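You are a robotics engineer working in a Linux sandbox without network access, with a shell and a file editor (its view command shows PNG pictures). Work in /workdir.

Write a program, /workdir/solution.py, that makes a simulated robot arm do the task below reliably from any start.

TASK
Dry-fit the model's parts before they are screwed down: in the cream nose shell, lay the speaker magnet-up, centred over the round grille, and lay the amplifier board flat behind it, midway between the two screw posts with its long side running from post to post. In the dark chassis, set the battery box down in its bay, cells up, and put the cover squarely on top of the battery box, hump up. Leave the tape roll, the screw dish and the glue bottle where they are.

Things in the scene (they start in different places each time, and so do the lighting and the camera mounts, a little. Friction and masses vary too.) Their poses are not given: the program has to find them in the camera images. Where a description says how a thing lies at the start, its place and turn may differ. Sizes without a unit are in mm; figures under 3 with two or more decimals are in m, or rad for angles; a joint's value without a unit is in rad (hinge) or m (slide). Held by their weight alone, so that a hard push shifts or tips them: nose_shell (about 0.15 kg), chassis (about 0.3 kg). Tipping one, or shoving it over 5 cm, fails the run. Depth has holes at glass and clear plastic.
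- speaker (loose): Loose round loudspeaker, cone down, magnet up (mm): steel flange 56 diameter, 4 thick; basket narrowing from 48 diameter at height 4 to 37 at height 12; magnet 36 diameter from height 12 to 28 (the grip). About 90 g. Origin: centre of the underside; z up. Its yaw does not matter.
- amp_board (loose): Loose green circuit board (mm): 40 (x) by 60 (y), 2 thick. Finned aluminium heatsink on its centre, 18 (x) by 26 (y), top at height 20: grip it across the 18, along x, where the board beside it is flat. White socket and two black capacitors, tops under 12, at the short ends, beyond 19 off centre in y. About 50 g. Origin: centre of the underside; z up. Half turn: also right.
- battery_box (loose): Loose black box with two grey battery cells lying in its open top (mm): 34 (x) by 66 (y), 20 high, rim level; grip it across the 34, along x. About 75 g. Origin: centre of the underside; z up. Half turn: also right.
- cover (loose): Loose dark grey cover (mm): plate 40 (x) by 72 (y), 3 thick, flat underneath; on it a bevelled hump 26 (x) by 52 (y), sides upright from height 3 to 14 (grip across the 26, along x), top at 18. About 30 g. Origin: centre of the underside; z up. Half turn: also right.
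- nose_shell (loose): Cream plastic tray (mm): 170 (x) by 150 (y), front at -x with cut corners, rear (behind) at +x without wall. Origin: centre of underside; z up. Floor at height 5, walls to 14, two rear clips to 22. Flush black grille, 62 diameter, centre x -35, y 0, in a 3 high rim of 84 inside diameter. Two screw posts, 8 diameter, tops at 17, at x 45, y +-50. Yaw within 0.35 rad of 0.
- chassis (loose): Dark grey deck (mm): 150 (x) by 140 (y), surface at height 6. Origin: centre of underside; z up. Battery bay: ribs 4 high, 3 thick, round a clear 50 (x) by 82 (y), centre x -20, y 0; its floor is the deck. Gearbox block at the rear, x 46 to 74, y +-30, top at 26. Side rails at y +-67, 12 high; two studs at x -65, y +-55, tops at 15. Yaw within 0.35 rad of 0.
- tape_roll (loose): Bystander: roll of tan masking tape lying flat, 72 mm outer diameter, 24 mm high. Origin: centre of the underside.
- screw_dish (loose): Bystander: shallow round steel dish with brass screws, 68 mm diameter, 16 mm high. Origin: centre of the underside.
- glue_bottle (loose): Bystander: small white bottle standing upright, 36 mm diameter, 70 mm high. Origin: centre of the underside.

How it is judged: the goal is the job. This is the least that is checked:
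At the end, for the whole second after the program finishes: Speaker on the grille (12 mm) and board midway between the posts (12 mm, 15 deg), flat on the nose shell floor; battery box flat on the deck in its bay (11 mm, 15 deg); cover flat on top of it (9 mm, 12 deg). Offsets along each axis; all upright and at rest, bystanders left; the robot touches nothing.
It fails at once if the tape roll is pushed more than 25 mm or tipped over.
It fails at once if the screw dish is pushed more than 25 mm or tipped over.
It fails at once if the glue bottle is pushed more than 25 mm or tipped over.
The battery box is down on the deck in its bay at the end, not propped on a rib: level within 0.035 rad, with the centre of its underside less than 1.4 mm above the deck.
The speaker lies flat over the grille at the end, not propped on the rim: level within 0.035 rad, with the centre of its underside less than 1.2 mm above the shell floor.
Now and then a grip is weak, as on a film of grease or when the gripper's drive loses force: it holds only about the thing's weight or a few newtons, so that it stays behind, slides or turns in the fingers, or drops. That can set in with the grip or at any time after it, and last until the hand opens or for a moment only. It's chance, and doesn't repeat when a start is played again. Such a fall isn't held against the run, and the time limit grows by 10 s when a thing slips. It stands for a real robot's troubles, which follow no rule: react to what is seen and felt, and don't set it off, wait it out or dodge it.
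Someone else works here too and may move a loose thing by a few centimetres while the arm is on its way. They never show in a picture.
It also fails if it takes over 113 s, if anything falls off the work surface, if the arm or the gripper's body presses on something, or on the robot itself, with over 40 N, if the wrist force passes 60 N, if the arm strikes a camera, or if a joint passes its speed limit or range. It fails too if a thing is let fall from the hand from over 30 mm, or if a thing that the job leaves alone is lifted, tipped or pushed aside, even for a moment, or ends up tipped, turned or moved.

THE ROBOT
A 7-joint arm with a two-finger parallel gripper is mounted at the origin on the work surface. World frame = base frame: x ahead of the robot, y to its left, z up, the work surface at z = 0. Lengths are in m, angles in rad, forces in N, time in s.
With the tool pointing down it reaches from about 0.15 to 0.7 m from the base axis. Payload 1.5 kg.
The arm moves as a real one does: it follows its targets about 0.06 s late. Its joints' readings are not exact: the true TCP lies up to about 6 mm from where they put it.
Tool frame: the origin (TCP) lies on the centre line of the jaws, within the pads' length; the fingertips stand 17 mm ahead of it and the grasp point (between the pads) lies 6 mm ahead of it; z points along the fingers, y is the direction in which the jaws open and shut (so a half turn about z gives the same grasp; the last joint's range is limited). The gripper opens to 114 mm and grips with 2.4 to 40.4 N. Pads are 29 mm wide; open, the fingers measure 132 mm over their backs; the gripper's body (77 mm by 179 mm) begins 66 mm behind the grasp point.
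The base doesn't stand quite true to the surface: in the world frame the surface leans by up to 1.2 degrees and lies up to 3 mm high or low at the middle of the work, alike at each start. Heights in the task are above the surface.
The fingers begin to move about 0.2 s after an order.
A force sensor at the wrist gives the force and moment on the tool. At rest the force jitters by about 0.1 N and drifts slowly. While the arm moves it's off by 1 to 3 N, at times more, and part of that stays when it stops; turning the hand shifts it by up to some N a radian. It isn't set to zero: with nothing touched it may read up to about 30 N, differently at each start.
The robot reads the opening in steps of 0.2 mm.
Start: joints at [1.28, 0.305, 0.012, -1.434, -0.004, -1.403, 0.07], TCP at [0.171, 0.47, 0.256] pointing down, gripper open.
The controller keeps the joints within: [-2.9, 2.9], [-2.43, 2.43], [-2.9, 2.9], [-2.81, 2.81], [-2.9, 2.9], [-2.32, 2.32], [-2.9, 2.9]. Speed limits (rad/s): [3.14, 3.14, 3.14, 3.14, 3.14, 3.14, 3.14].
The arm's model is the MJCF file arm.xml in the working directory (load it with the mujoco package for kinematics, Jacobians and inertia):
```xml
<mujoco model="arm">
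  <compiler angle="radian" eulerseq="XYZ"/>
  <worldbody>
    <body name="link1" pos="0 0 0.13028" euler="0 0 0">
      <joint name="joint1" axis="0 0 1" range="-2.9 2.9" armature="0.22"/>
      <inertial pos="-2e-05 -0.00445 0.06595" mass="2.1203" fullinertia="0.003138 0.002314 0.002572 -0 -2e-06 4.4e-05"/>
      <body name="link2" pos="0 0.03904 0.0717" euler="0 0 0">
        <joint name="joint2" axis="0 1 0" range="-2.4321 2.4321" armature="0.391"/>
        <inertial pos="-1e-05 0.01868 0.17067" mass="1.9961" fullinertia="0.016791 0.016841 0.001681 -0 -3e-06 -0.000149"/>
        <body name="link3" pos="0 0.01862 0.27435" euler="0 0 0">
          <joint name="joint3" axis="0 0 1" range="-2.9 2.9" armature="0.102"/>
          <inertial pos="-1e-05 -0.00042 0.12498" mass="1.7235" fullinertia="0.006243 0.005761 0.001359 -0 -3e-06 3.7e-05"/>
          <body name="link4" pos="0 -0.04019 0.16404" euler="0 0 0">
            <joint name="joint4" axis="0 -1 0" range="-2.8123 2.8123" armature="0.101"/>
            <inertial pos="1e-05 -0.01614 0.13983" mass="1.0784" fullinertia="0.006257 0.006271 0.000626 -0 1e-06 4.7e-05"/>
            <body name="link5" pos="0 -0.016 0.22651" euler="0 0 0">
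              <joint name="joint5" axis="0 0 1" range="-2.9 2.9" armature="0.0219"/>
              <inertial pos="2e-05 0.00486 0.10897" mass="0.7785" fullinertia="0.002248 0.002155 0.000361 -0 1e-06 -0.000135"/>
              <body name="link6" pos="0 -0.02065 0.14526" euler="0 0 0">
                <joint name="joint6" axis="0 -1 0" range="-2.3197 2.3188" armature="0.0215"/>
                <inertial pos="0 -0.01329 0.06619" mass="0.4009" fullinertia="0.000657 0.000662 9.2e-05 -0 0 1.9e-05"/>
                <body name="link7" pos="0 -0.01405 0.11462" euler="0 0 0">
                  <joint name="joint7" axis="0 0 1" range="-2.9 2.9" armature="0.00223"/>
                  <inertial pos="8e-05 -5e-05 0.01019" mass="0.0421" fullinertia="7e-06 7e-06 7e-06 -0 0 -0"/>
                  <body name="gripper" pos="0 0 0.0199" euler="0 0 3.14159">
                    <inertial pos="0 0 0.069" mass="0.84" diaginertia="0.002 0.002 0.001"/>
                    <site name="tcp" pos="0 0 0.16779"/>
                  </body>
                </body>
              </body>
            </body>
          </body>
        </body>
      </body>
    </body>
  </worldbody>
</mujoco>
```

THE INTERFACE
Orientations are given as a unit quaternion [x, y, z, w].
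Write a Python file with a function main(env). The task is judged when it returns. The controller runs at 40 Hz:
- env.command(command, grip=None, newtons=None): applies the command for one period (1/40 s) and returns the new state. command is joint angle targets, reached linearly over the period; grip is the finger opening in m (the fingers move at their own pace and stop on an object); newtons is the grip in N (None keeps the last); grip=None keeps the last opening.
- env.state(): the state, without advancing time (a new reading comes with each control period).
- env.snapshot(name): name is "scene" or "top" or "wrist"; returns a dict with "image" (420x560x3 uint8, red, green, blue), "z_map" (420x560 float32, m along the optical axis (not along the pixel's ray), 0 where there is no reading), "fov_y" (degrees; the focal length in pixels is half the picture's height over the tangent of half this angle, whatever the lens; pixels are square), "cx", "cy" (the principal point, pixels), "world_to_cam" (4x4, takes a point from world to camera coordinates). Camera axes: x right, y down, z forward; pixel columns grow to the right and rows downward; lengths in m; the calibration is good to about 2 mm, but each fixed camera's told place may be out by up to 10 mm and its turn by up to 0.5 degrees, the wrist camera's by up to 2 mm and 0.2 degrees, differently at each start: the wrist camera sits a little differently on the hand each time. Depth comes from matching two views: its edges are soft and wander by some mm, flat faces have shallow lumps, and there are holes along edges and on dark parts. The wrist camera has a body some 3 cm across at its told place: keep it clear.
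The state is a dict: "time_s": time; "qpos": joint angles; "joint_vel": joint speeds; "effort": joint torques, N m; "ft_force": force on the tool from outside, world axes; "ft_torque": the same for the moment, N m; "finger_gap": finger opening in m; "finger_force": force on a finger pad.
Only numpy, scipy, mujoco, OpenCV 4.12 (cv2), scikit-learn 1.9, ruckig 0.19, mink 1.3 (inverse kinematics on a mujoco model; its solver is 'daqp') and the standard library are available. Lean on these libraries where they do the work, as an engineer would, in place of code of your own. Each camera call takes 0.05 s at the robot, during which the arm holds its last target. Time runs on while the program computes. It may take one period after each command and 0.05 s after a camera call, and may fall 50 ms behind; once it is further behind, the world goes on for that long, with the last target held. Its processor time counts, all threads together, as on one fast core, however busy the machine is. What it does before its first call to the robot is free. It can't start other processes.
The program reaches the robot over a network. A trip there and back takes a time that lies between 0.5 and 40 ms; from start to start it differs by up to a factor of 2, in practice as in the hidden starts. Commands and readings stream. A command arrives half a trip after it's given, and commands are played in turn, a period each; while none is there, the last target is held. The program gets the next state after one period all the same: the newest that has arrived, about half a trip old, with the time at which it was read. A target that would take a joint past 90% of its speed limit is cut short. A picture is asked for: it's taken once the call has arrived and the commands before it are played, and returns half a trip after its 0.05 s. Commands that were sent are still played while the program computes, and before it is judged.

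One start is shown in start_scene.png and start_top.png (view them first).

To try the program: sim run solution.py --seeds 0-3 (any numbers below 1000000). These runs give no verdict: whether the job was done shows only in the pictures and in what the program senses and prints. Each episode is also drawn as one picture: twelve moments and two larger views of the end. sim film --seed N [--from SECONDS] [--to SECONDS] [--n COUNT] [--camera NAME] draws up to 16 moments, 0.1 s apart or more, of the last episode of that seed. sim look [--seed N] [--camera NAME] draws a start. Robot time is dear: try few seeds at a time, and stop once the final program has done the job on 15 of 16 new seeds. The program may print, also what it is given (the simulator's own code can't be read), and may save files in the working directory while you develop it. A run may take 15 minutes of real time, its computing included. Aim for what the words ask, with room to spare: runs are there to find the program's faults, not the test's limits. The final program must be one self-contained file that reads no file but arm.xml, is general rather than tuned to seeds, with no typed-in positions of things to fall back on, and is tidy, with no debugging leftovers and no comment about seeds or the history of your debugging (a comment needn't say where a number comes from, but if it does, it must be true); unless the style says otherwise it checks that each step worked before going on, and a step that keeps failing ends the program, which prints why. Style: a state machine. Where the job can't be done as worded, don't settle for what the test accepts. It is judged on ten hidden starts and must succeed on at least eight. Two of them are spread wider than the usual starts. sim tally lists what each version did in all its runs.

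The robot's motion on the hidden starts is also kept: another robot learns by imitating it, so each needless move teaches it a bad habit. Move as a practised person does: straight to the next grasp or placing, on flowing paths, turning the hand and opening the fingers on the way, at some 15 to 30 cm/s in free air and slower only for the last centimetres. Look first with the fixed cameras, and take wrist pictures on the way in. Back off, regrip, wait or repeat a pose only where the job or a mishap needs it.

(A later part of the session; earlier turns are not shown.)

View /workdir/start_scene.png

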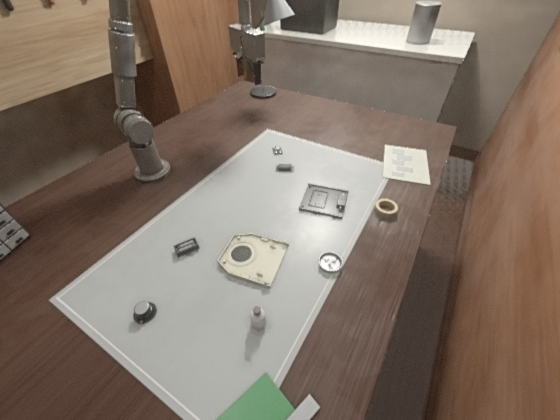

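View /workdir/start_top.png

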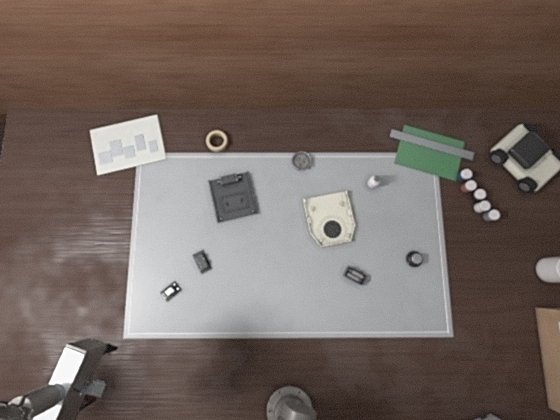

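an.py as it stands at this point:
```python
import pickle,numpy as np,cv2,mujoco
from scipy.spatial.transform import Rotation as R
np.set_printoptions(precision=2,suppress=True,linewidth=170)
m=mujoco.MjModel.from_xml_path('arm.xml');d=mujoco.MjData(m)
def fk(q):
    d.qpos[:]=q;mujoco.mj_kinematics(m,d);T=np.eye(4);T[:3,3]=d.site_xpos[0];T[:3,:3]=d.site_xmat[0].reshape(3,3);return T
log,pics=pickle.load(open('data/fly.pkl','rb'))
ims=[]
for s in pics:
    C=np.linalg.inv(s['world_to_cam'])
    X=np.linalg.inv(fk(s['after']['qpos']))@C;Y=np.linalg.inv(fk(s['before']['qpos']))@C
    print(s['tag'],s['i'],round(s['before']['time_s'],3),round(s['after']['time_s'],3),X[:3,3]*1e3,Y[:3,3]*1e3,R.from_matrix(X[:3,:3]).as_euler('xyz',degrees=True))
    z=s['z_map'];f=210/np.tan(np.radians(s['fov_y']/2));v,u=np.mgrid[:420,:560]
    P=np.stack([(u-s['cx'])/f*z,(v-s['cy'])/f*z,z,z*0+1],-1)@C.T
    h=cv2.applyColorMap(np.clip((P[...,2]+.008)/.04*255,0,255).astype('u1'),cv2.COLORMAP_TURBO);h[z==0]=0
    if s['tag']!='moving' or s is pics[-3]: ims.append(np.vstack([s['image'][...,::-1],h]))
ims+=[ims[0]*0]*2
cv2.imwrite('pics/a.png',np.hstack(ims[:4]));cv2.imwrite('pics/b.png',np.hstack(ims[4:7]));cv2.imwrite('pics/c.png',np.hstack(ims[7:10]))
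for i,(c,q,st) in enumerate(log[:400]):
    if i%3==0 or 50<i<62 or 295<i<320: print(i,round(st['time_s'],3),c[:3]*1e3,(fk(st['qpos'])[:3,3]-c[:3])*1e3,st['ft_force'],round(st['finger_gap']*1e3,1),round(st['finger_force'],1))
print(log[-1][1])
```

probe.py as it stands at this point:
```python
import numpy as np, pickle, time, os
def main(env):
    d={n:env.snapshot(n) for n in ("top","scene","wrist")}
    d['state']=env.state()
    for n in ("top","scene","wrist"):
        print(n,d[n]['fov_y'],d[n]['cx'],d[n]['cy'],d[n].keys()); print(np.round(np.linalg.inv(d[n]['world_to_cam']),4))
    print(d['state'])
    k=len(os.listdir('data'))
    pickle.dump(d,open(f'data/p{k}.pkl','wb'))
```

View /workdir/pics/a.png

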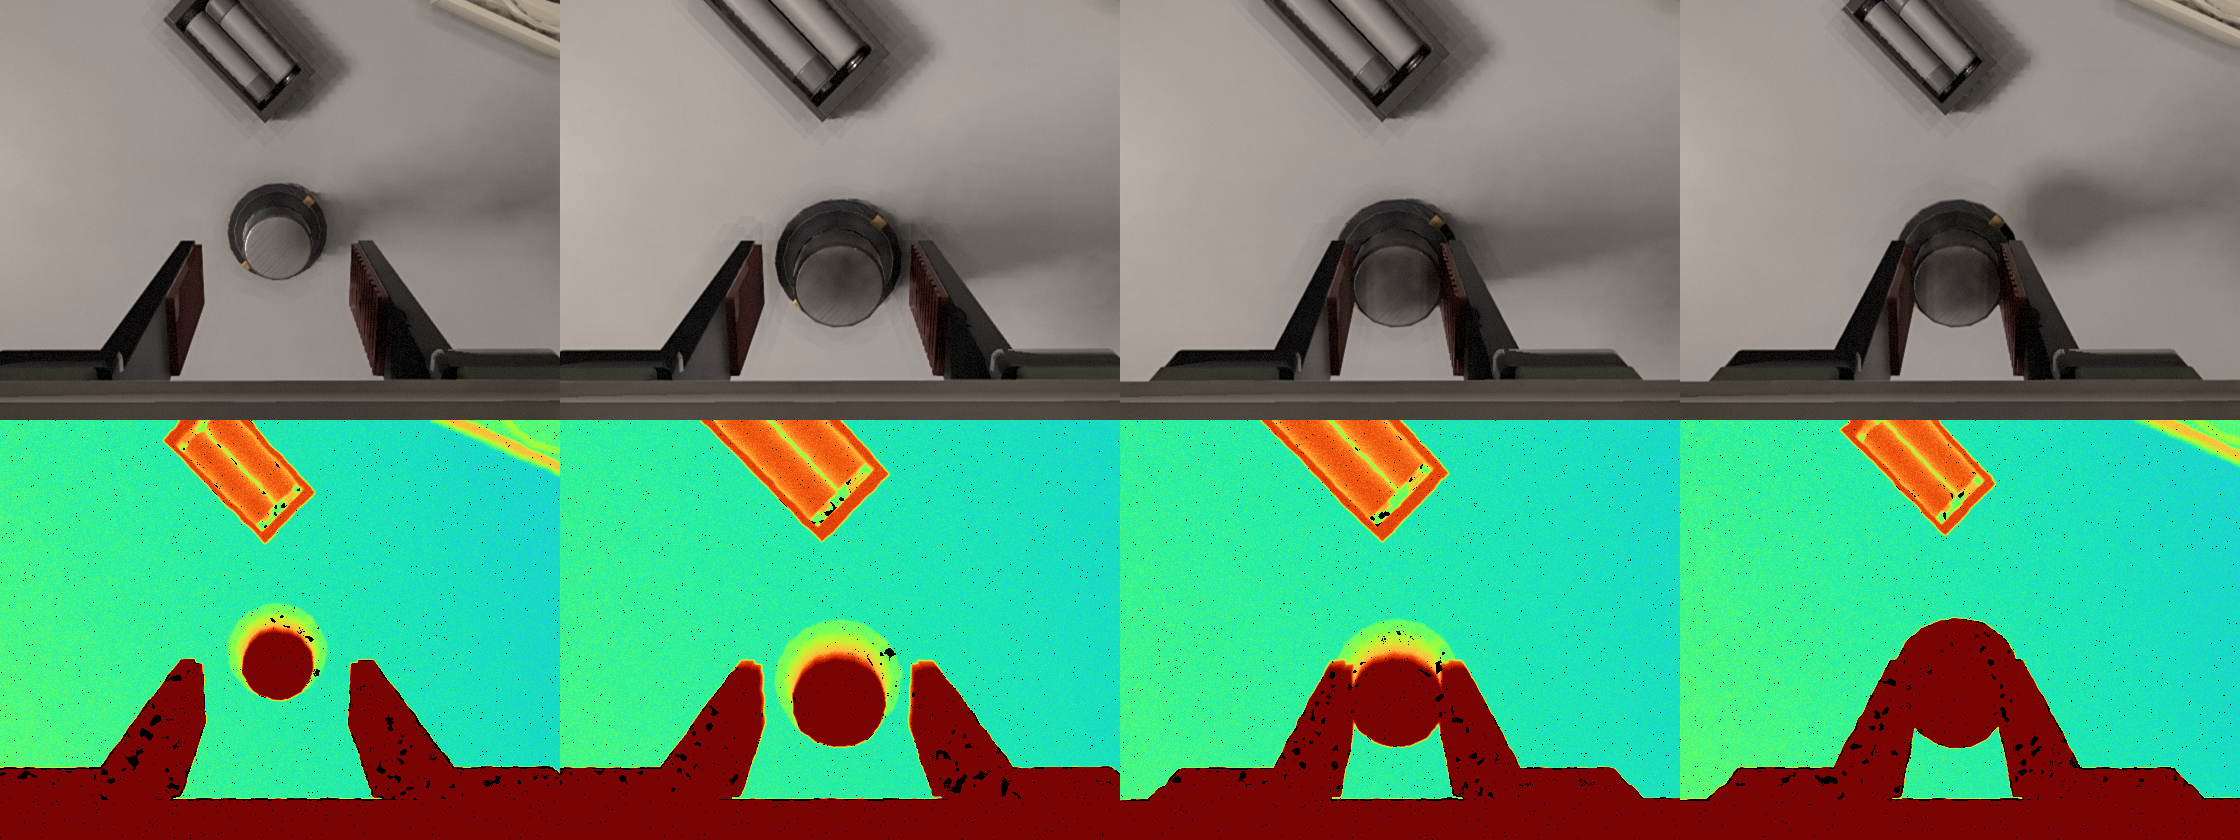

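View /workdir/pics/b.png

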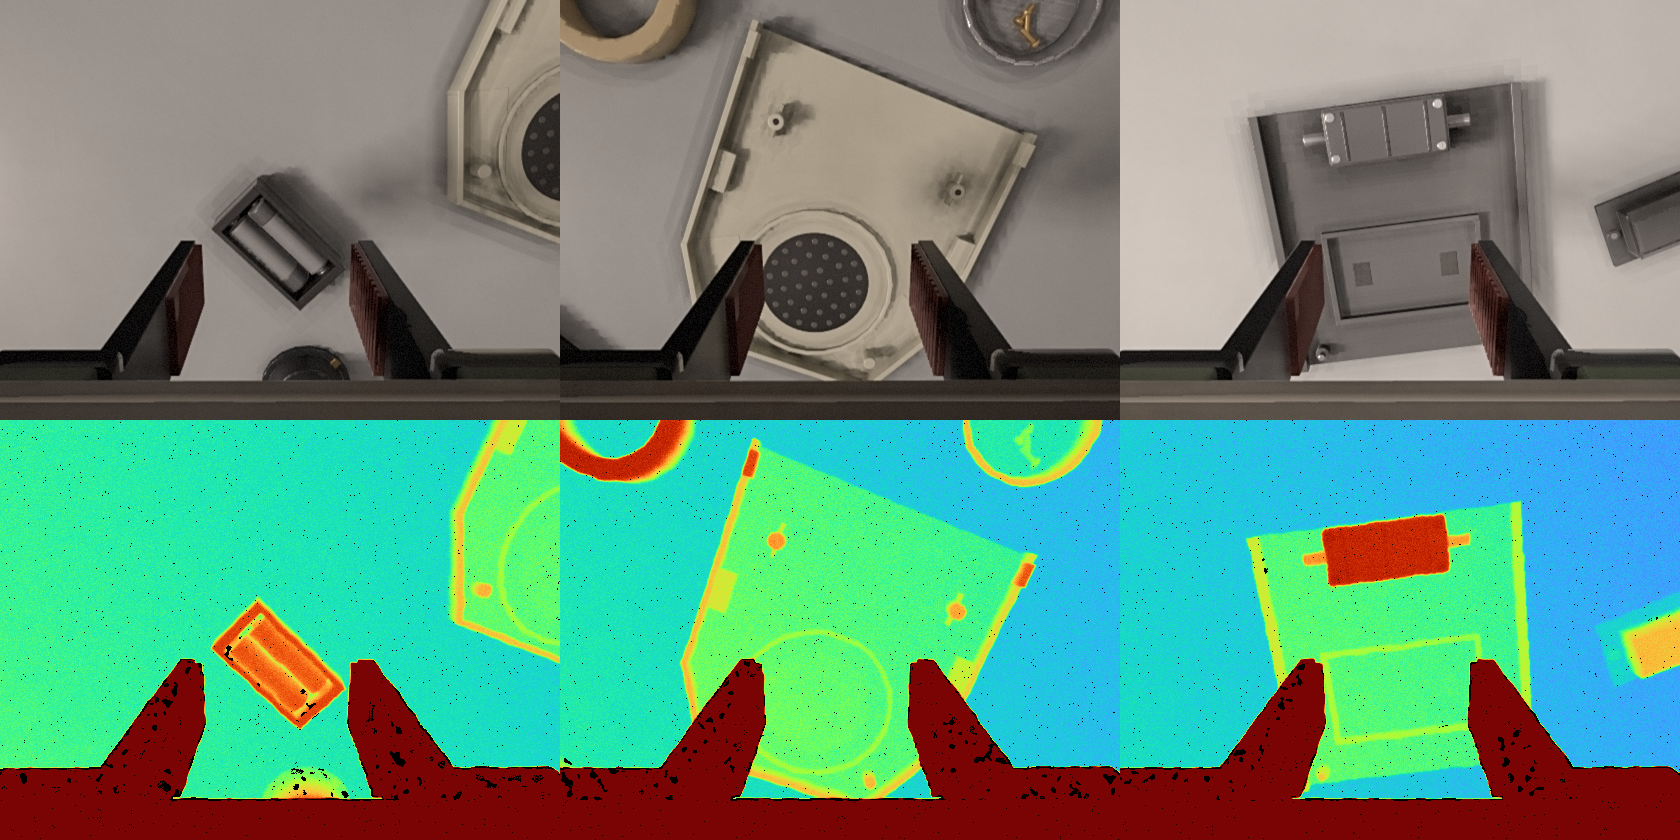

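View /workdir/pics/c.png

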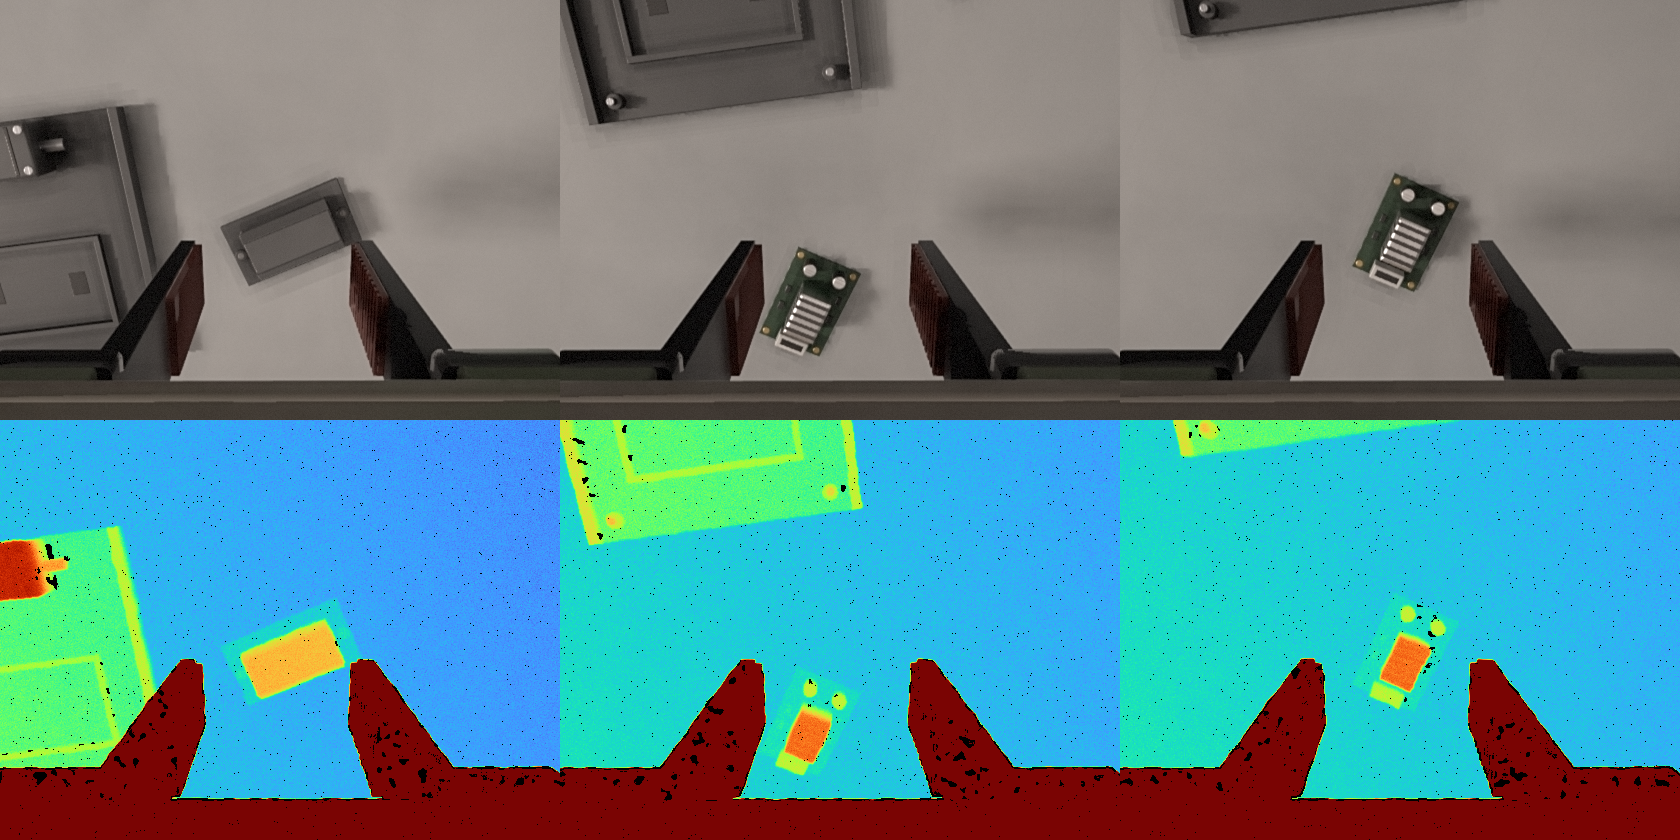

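```bash
cd /workdir; sed -i '/print(/d;/for n in ("top","scene","wrist"):$/d' probe.py; sed -i "s/k=len(os.listdir('data'))/k=int(d['top']['cx']*1e4)/" probe.py; sim run probe.py --seeds 1-6 | tail -3; ls data
cat > an2.py <<'E'
import pickle,numpy as np,cv2,glob
from scipy import ndimage as ni
rows=[]
for fn in sorted(glob.glob('data/p*.pkl')):
  d=pickle.load(open(fn,'rb'));row=[]
  for n in('top','scene','wrist'):
    s=d[n];z=s['z_map'];f=210/np.tan(np.radians(s['fov_y']/2));v,u=np.mgrid[:420,:560]
    P=(np.stack([(u-s['cx'])/f*z,(v-s['cy'])/f*z,z,z*0+1],-1)@np.linalg.inv(s['world_to_cam']).T)[...,:3]
    k=(z>0)&(P[...,0]>.1)&(P[...,0]<.8)&(abs(P[...,1])<.6)&(abs(P[...,2])<.03);Q=P[k]
    for t in(.01,.005,.003,.003):
        c=np.linalg.lstsq(np.c_[Q[:,:2]-[.5,0],np.ones(len(Q))],Q[:,2],rcond=None)[0];Q=P[k];r=Q[:,2]-np.c_[Q[:,:2]-[.5,0],np.ones(len(Q))]@c;Q=Q[abs(r)<t]
    print(fn,n,np.round(c*1e3,1),np.median(abs(r))*1.48e3)
    if n=='top':
        h=P[...,2]-(P[...,0]-.5)*c[0]-P[...,1]*c[1]-c[2]
        h=cv2.applyColorMap(np.clip((h+.005)/.035*255,0,255).astype('u1'),cv2.COLORMAP_TURBO);h[z==0]=0
        rows.append(cv2.resize(np.hstack([s['image'][130:320,110:460,::-1],h[130:320,110:460]]),None,fx=2.5,fy=2.5,interpolation=cv2.INTER_NEAREST))
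cv2.imwrite('pics/a.png',np.vstack(rows[:3]))
E
python an2.py
```

View /workdir/pics/a.png

```text
seed 6: ran (1.5 s)
  peaks (forces smoothed over 0.04 s; joint_speed as a share of its limit): {'wrist_N': 0.22, 'joint_speed': 0.0}
6 run
fly.pkl
p0.pkl
p2807050.pkl
data/p0.pkl top [-7.7  9.7  5.9] 2.534953767109881
data/p0.pkl scene [-12.   13.9  12.7] 1.5995836779281467
data/p0.pkl wrist [-9.   9.9  2.5] 0.7995335843023981
data/p2807050.pkl top [-4.7  1.6  5.1] 2.595669819401226
data/p2807050.pkl scene [-2.4  8.7  5.3] 1.555868114633931
data/p2807050.pkl wrist [-7.4  9.1  4.5] 0.7963552746342094
```

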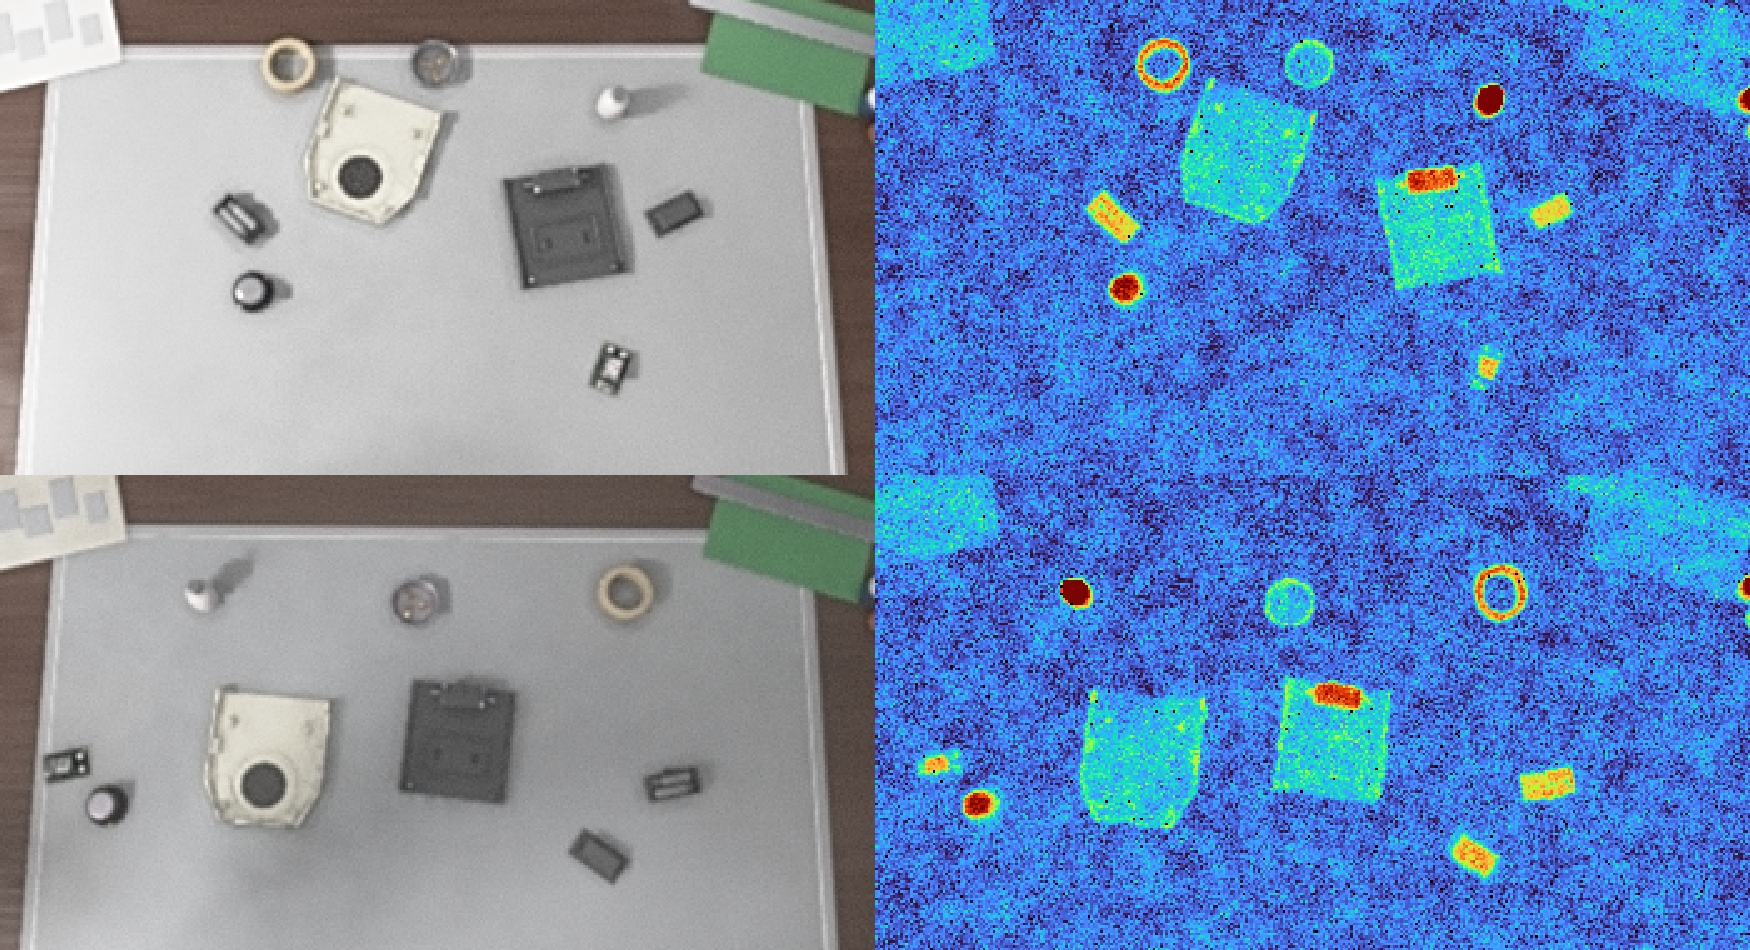

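```bash
cd /workdir; cat > an3.py <<'E'
exec(open('an.py').read().split('ims=[]')[0])
from scipy import ndimage as ni
def cloud(s):
    z=s['z_map'];f=210/np.tan(np.radians(s['fov_y']/2));v,u=np.mgrid[:420,:560]
    return (np.stack([(u-s['cx'])/f*z,(v-s['cy'])/f*z,z,z*0+1],-1)@np.linalg.inv(s['world_to_cam']).T)[...,:3][z>0]
S={s['tag']:s for s in pics};out=[]
for tag,c,half,thr in [('shell',(.678,.077),.13,.003),('chassis',(.579,-.179),.11,.003),('battery',(.594,.25),.05,.01),('cover',(.595,-.323),.05,.01),('board',(.392,-.23),.05,.014)]:
    P=cloud(S[tag]);P=P[P[:,2]<.05];Q=P;w=np.array([-.009,.0099,np.percentile(P[:,2]+.009*P[:,0]-.0099*P[:,1],20)])
    for t in(.002,.0015,.0015):
        r=P[:,2]-np.c_[P[:,:2],np.ones(len(P))]@w;Q=P[abs(r)<t];w=np.linalg.lstsq(np.c_[Q[:,:2],np.ones(len(Q))],Q[:,2],rcond=None)[0]
    print(tag,w*1e3,(w@[.5,0,1])*1e3)
    P[:,2]=r;P=P[np.hypot(*(P[:,:2]-c).T)<half*1.3]
    g=np.zeros((600,600),'u1');ij=((P[r[:0].size:,:2]-c)/.001+300).astype(int);k=P[:,2]>thr;g[ij[k,1],ij[k,0]]=1
    g=ni.binary_opening(ni.binary_closing(g),iterations=2);l,n=ni.label(g);g=l==1+np.argmax(np.bincount(l.ravel())[1:])
    (x,y),(a,b),ang=cv2.minAreaRect(np.argwhere(g)[:,::-1].astype('f4'));print(a,b,ang)
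    ang=np.radians(ang)
    if tag in('shell','chassis'): ang=(ang+np.pi/4)%(np.pi/2)-np.pi/4
    elif a>b: ang+=np.pi/2
    L=(P[:,:2]-c-(np.array([x,y])+.5-300)*.001)@np.array([[np.cos(ang),-np.sin(ang)],[np.sin(ang),np.cos(ang)]])
    sc=7 if half<.06 else 3.5;im=np.zeros((700,700,3),'u1');col=cv2.applyColorMap(np.clip(P[:,2]/.027*255,0,255).astype('u1')[:,None],cv2.COLORMAP_TURBO)[:,0]
    for i in np.argsort(P[:,2]): cv2.circle(im,(int(350+L[i,0]*1e3*sc),int(350-L[i,1]*1e3*sc)),2,col[i].tolist(),-1)
    for t in range(0,701,35 if sc<5 else 70): im[::4,min(t,699)]=255;im[min(t,699),::4]=255
    out.append(im)
    if half<.06:
        k=abs(L[:,1])<.008;print('x',[round(np.median(P[k&(abs(L[:,0]*1e3-x)<.5),2])*1e3,1) if (k&(abs(L[:,0]*1e3-x)<.5)).any() else None for x in range(-22,23)])
        k=abs(abs(L[:,0])-.007)<.001;print('y',[round(np.median(P[k&(abs(L[:,1]*1e3-x)<.5),2])*1e3,1) if (k&(abs(L[:,1]*1e3-x)<.5)).any() else None for x in range(-38,39)])
s=S['speaker'];P=cloud(s);T=fk(s['after']['qpos']);L=(P-T[:3,3])@T[:3,:3];L=L[L[:,2]<.04]*1e3
im=np.zeros((700,700,3),'u1')
for p in L: cv2.circle(im,(int(350+p[1]*3.5),int(350+p[2]*3.5)),0,(255,255,255)); cv2.circle(im,(int(350+p[1]*3.5),int(560+p[0]*3.5)),0,(0,255,255))
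for t in range(0,700,35): im[::4,t]=155;im[t,::4]=155
out.append(im)
cv2.imwrite('pics/a.png',np.vstack([np.hstack(out[:3]),np.hstack(out[3:])]))
E
python an3.py | sed 's/np.float64//g'
```

View /workdir/pics/a.png

```text
shell [-5.64 10.98  6.93] 4.108602069770568
163.00950622558594 181.6868133544922 70.04841613769531
chassis [-6.14 10.66  7.92] 4.852570807142543
156.50782775878906 147.13710021972656 9.462321281433105
battery [-5.67 11.42  6.4 ] 3.5647833952123795
70.00357055664062 38.18376159667969 45.0
x [(-0.2), (-0.2), (-0.1), (0.8), (12.3), (19.8), (18.7), (16.7), (16.1), (16.9), (17.5), (17.9), (18.2), (18.2), (18.5), (18.4), (17.8), (17.4), (16.3), (14.8), (13.3), (11.3), (13.8), (15.8), (16.6), (17.2), (18.0), (18.3), (18.4), (18.2), (18.0), (17.5), (16.8), (16.1), (14.6), (16.3), (19.3), (19.2), (17.8), (15.0), (12.0), (10.2), (8.1), (4.8), (2.4)]
y [(-0.3), (0.2), (0.2), (7.0), (18.9), (19.7), (19.6), (19.9), (18.8), (14.6), (12.1), (13.6), (14.1), (17.6), (18.7), (18.3), (18.2), (18.6), (18.8), (18.5), (18.4), (18.5), (18.6), (18.3), (18.3), (18.3), (18.2), (17.9), (18.8), (18.2), (18.4), (18.1), (18.1), (18.5), (18.5), (18.0), (17.9), (18.5), (17.8), (18.2), (18.2), (18.1), (18.0), (18.0), (18.0), (18.5), (17.9), (18.1), (18.0), (18.3), (17.8), (18.0), (18.2), (18.3), (18.0), (18.3), (18.6), (18.3), (18.8), (18.4), (17.3), (16.4), (14.6), (14.3), (15.7), (18.6), (19.7), (19.6), (19.5), (18.1), (16.0), None, (11.9), (10.6), None, None, (3.4)]
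cover [-6.5  10.31  8.47] 5.224999268399279
31.171127319335938 54.32102584838867 23.962486267089844
x [(-0.1), (0.2), (0.9), (2.3), (4.4), (5.8), (8.3), (9.9), (12.0), (13.5), (15.2), (16.1), (16.8), (17.6), (17.7), (17.5), (17.6), (17.6), (17.6), (17.5), (17.6), (17.7), (17.5), (17.6), (17.6), (17.6), (17.7), (17.6), (17.7), (17.6), (17.6), (17.7), (17.7), (17.5), (16.7), (15.7), (8.9), (9.1), (2.7), (2.8), (2.7), (2.8), (2.6), (1.5), (0.2)]
y [(0.0), (0.1), (0.5), (2.0), (2.8), (2.4), (2.7), (3.1), (3.0), (2.3), (2.2), (3.1), (6.2), (14.5), (16.9), (17.6), (17.5), (17.6), (17.9), (17.8), (17.5), (17.4), (17.9), (17.7), (17.6), (17.6), (17.5), (18.0), (17.5), (17.6), (17.4), (17.5), (17.6), (17.7), (17.7), (17.5), (17.5), (17.7), (17.7), (17.5), (17.7), (17.8), (17.5), (17.4), (17.3), (17.5), (17.4), (17.4), (17.6), (17.5), (17.6), (17.7), (17.7), (17.3), (17.3), (17.5), (17.2), (17.3), (17.7), (17.8), (17.8), (17.8), (16.8), (15.5), (12.2), (8.0), (5.2), (3.2), (2.5), (2.4), (2.9), (2.5), (2.7), (2.3), (1.1), (0.2), (-0.3)]
board [-6.18 10.91  8.08] 4.9937436827438075
20.10385513305664 28.937366485595703 66.03751373291016
x [(-0.1), (-0.0), (0.4), (1.4), (1.4), (1.8), (1.8), (2.1), (2.0), (2.6), (4.6), (8.3), (11.1), (14.7), (18.1), (19.7), (19.6), (19.7), (19.9), (19.7), (19.8), (19.8), (19.8), (19.7), (19.9), (19.9), (20.0), (19.8), (19.7), (19.9), (19.8), (15.2), (2.1), (1.9), (1.9), (1.9), (2.0), (2.2), (2.1), (2.0), (1.8), (1.7), (1.3), (0.3), (0.0)]
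y [(0.3), (0.4), (0.2), (-0.2), (-0.2), (-0.1), (-0.0), (-0.1), (1.7), (2.0), (2.9), (9.1), (10.2), (11.2), (11.0), (10.9), (10.7), (9.5), (7.7), (4.5), (2.6), (1.8), (1.8), (1.2), (2.7), (10.5), (19.7), (19.6), (20.1), (20.3), (19.4), (19.7), (20.2), (20.0), (19.7), (19.7), (19.6), (19.7), (19.7), (19.6), (19.4), (19.8), (20.3), (19.5), (19.6), (19.6), (20.0), (19.9), (19.6), (19.2), (18.5), (16.3), (15.2), (11.4), None, (7.8), (4.8), (3.8), (5.9), (9.5), (10.0), (10.1), (9.8), (10.0), (9.7), (9.6), (8.4), (6.4), (4.4), (2.7), (1.0), (0.3), (0.2), (0.1), (0.3), (-0.3), (0.3)]
```

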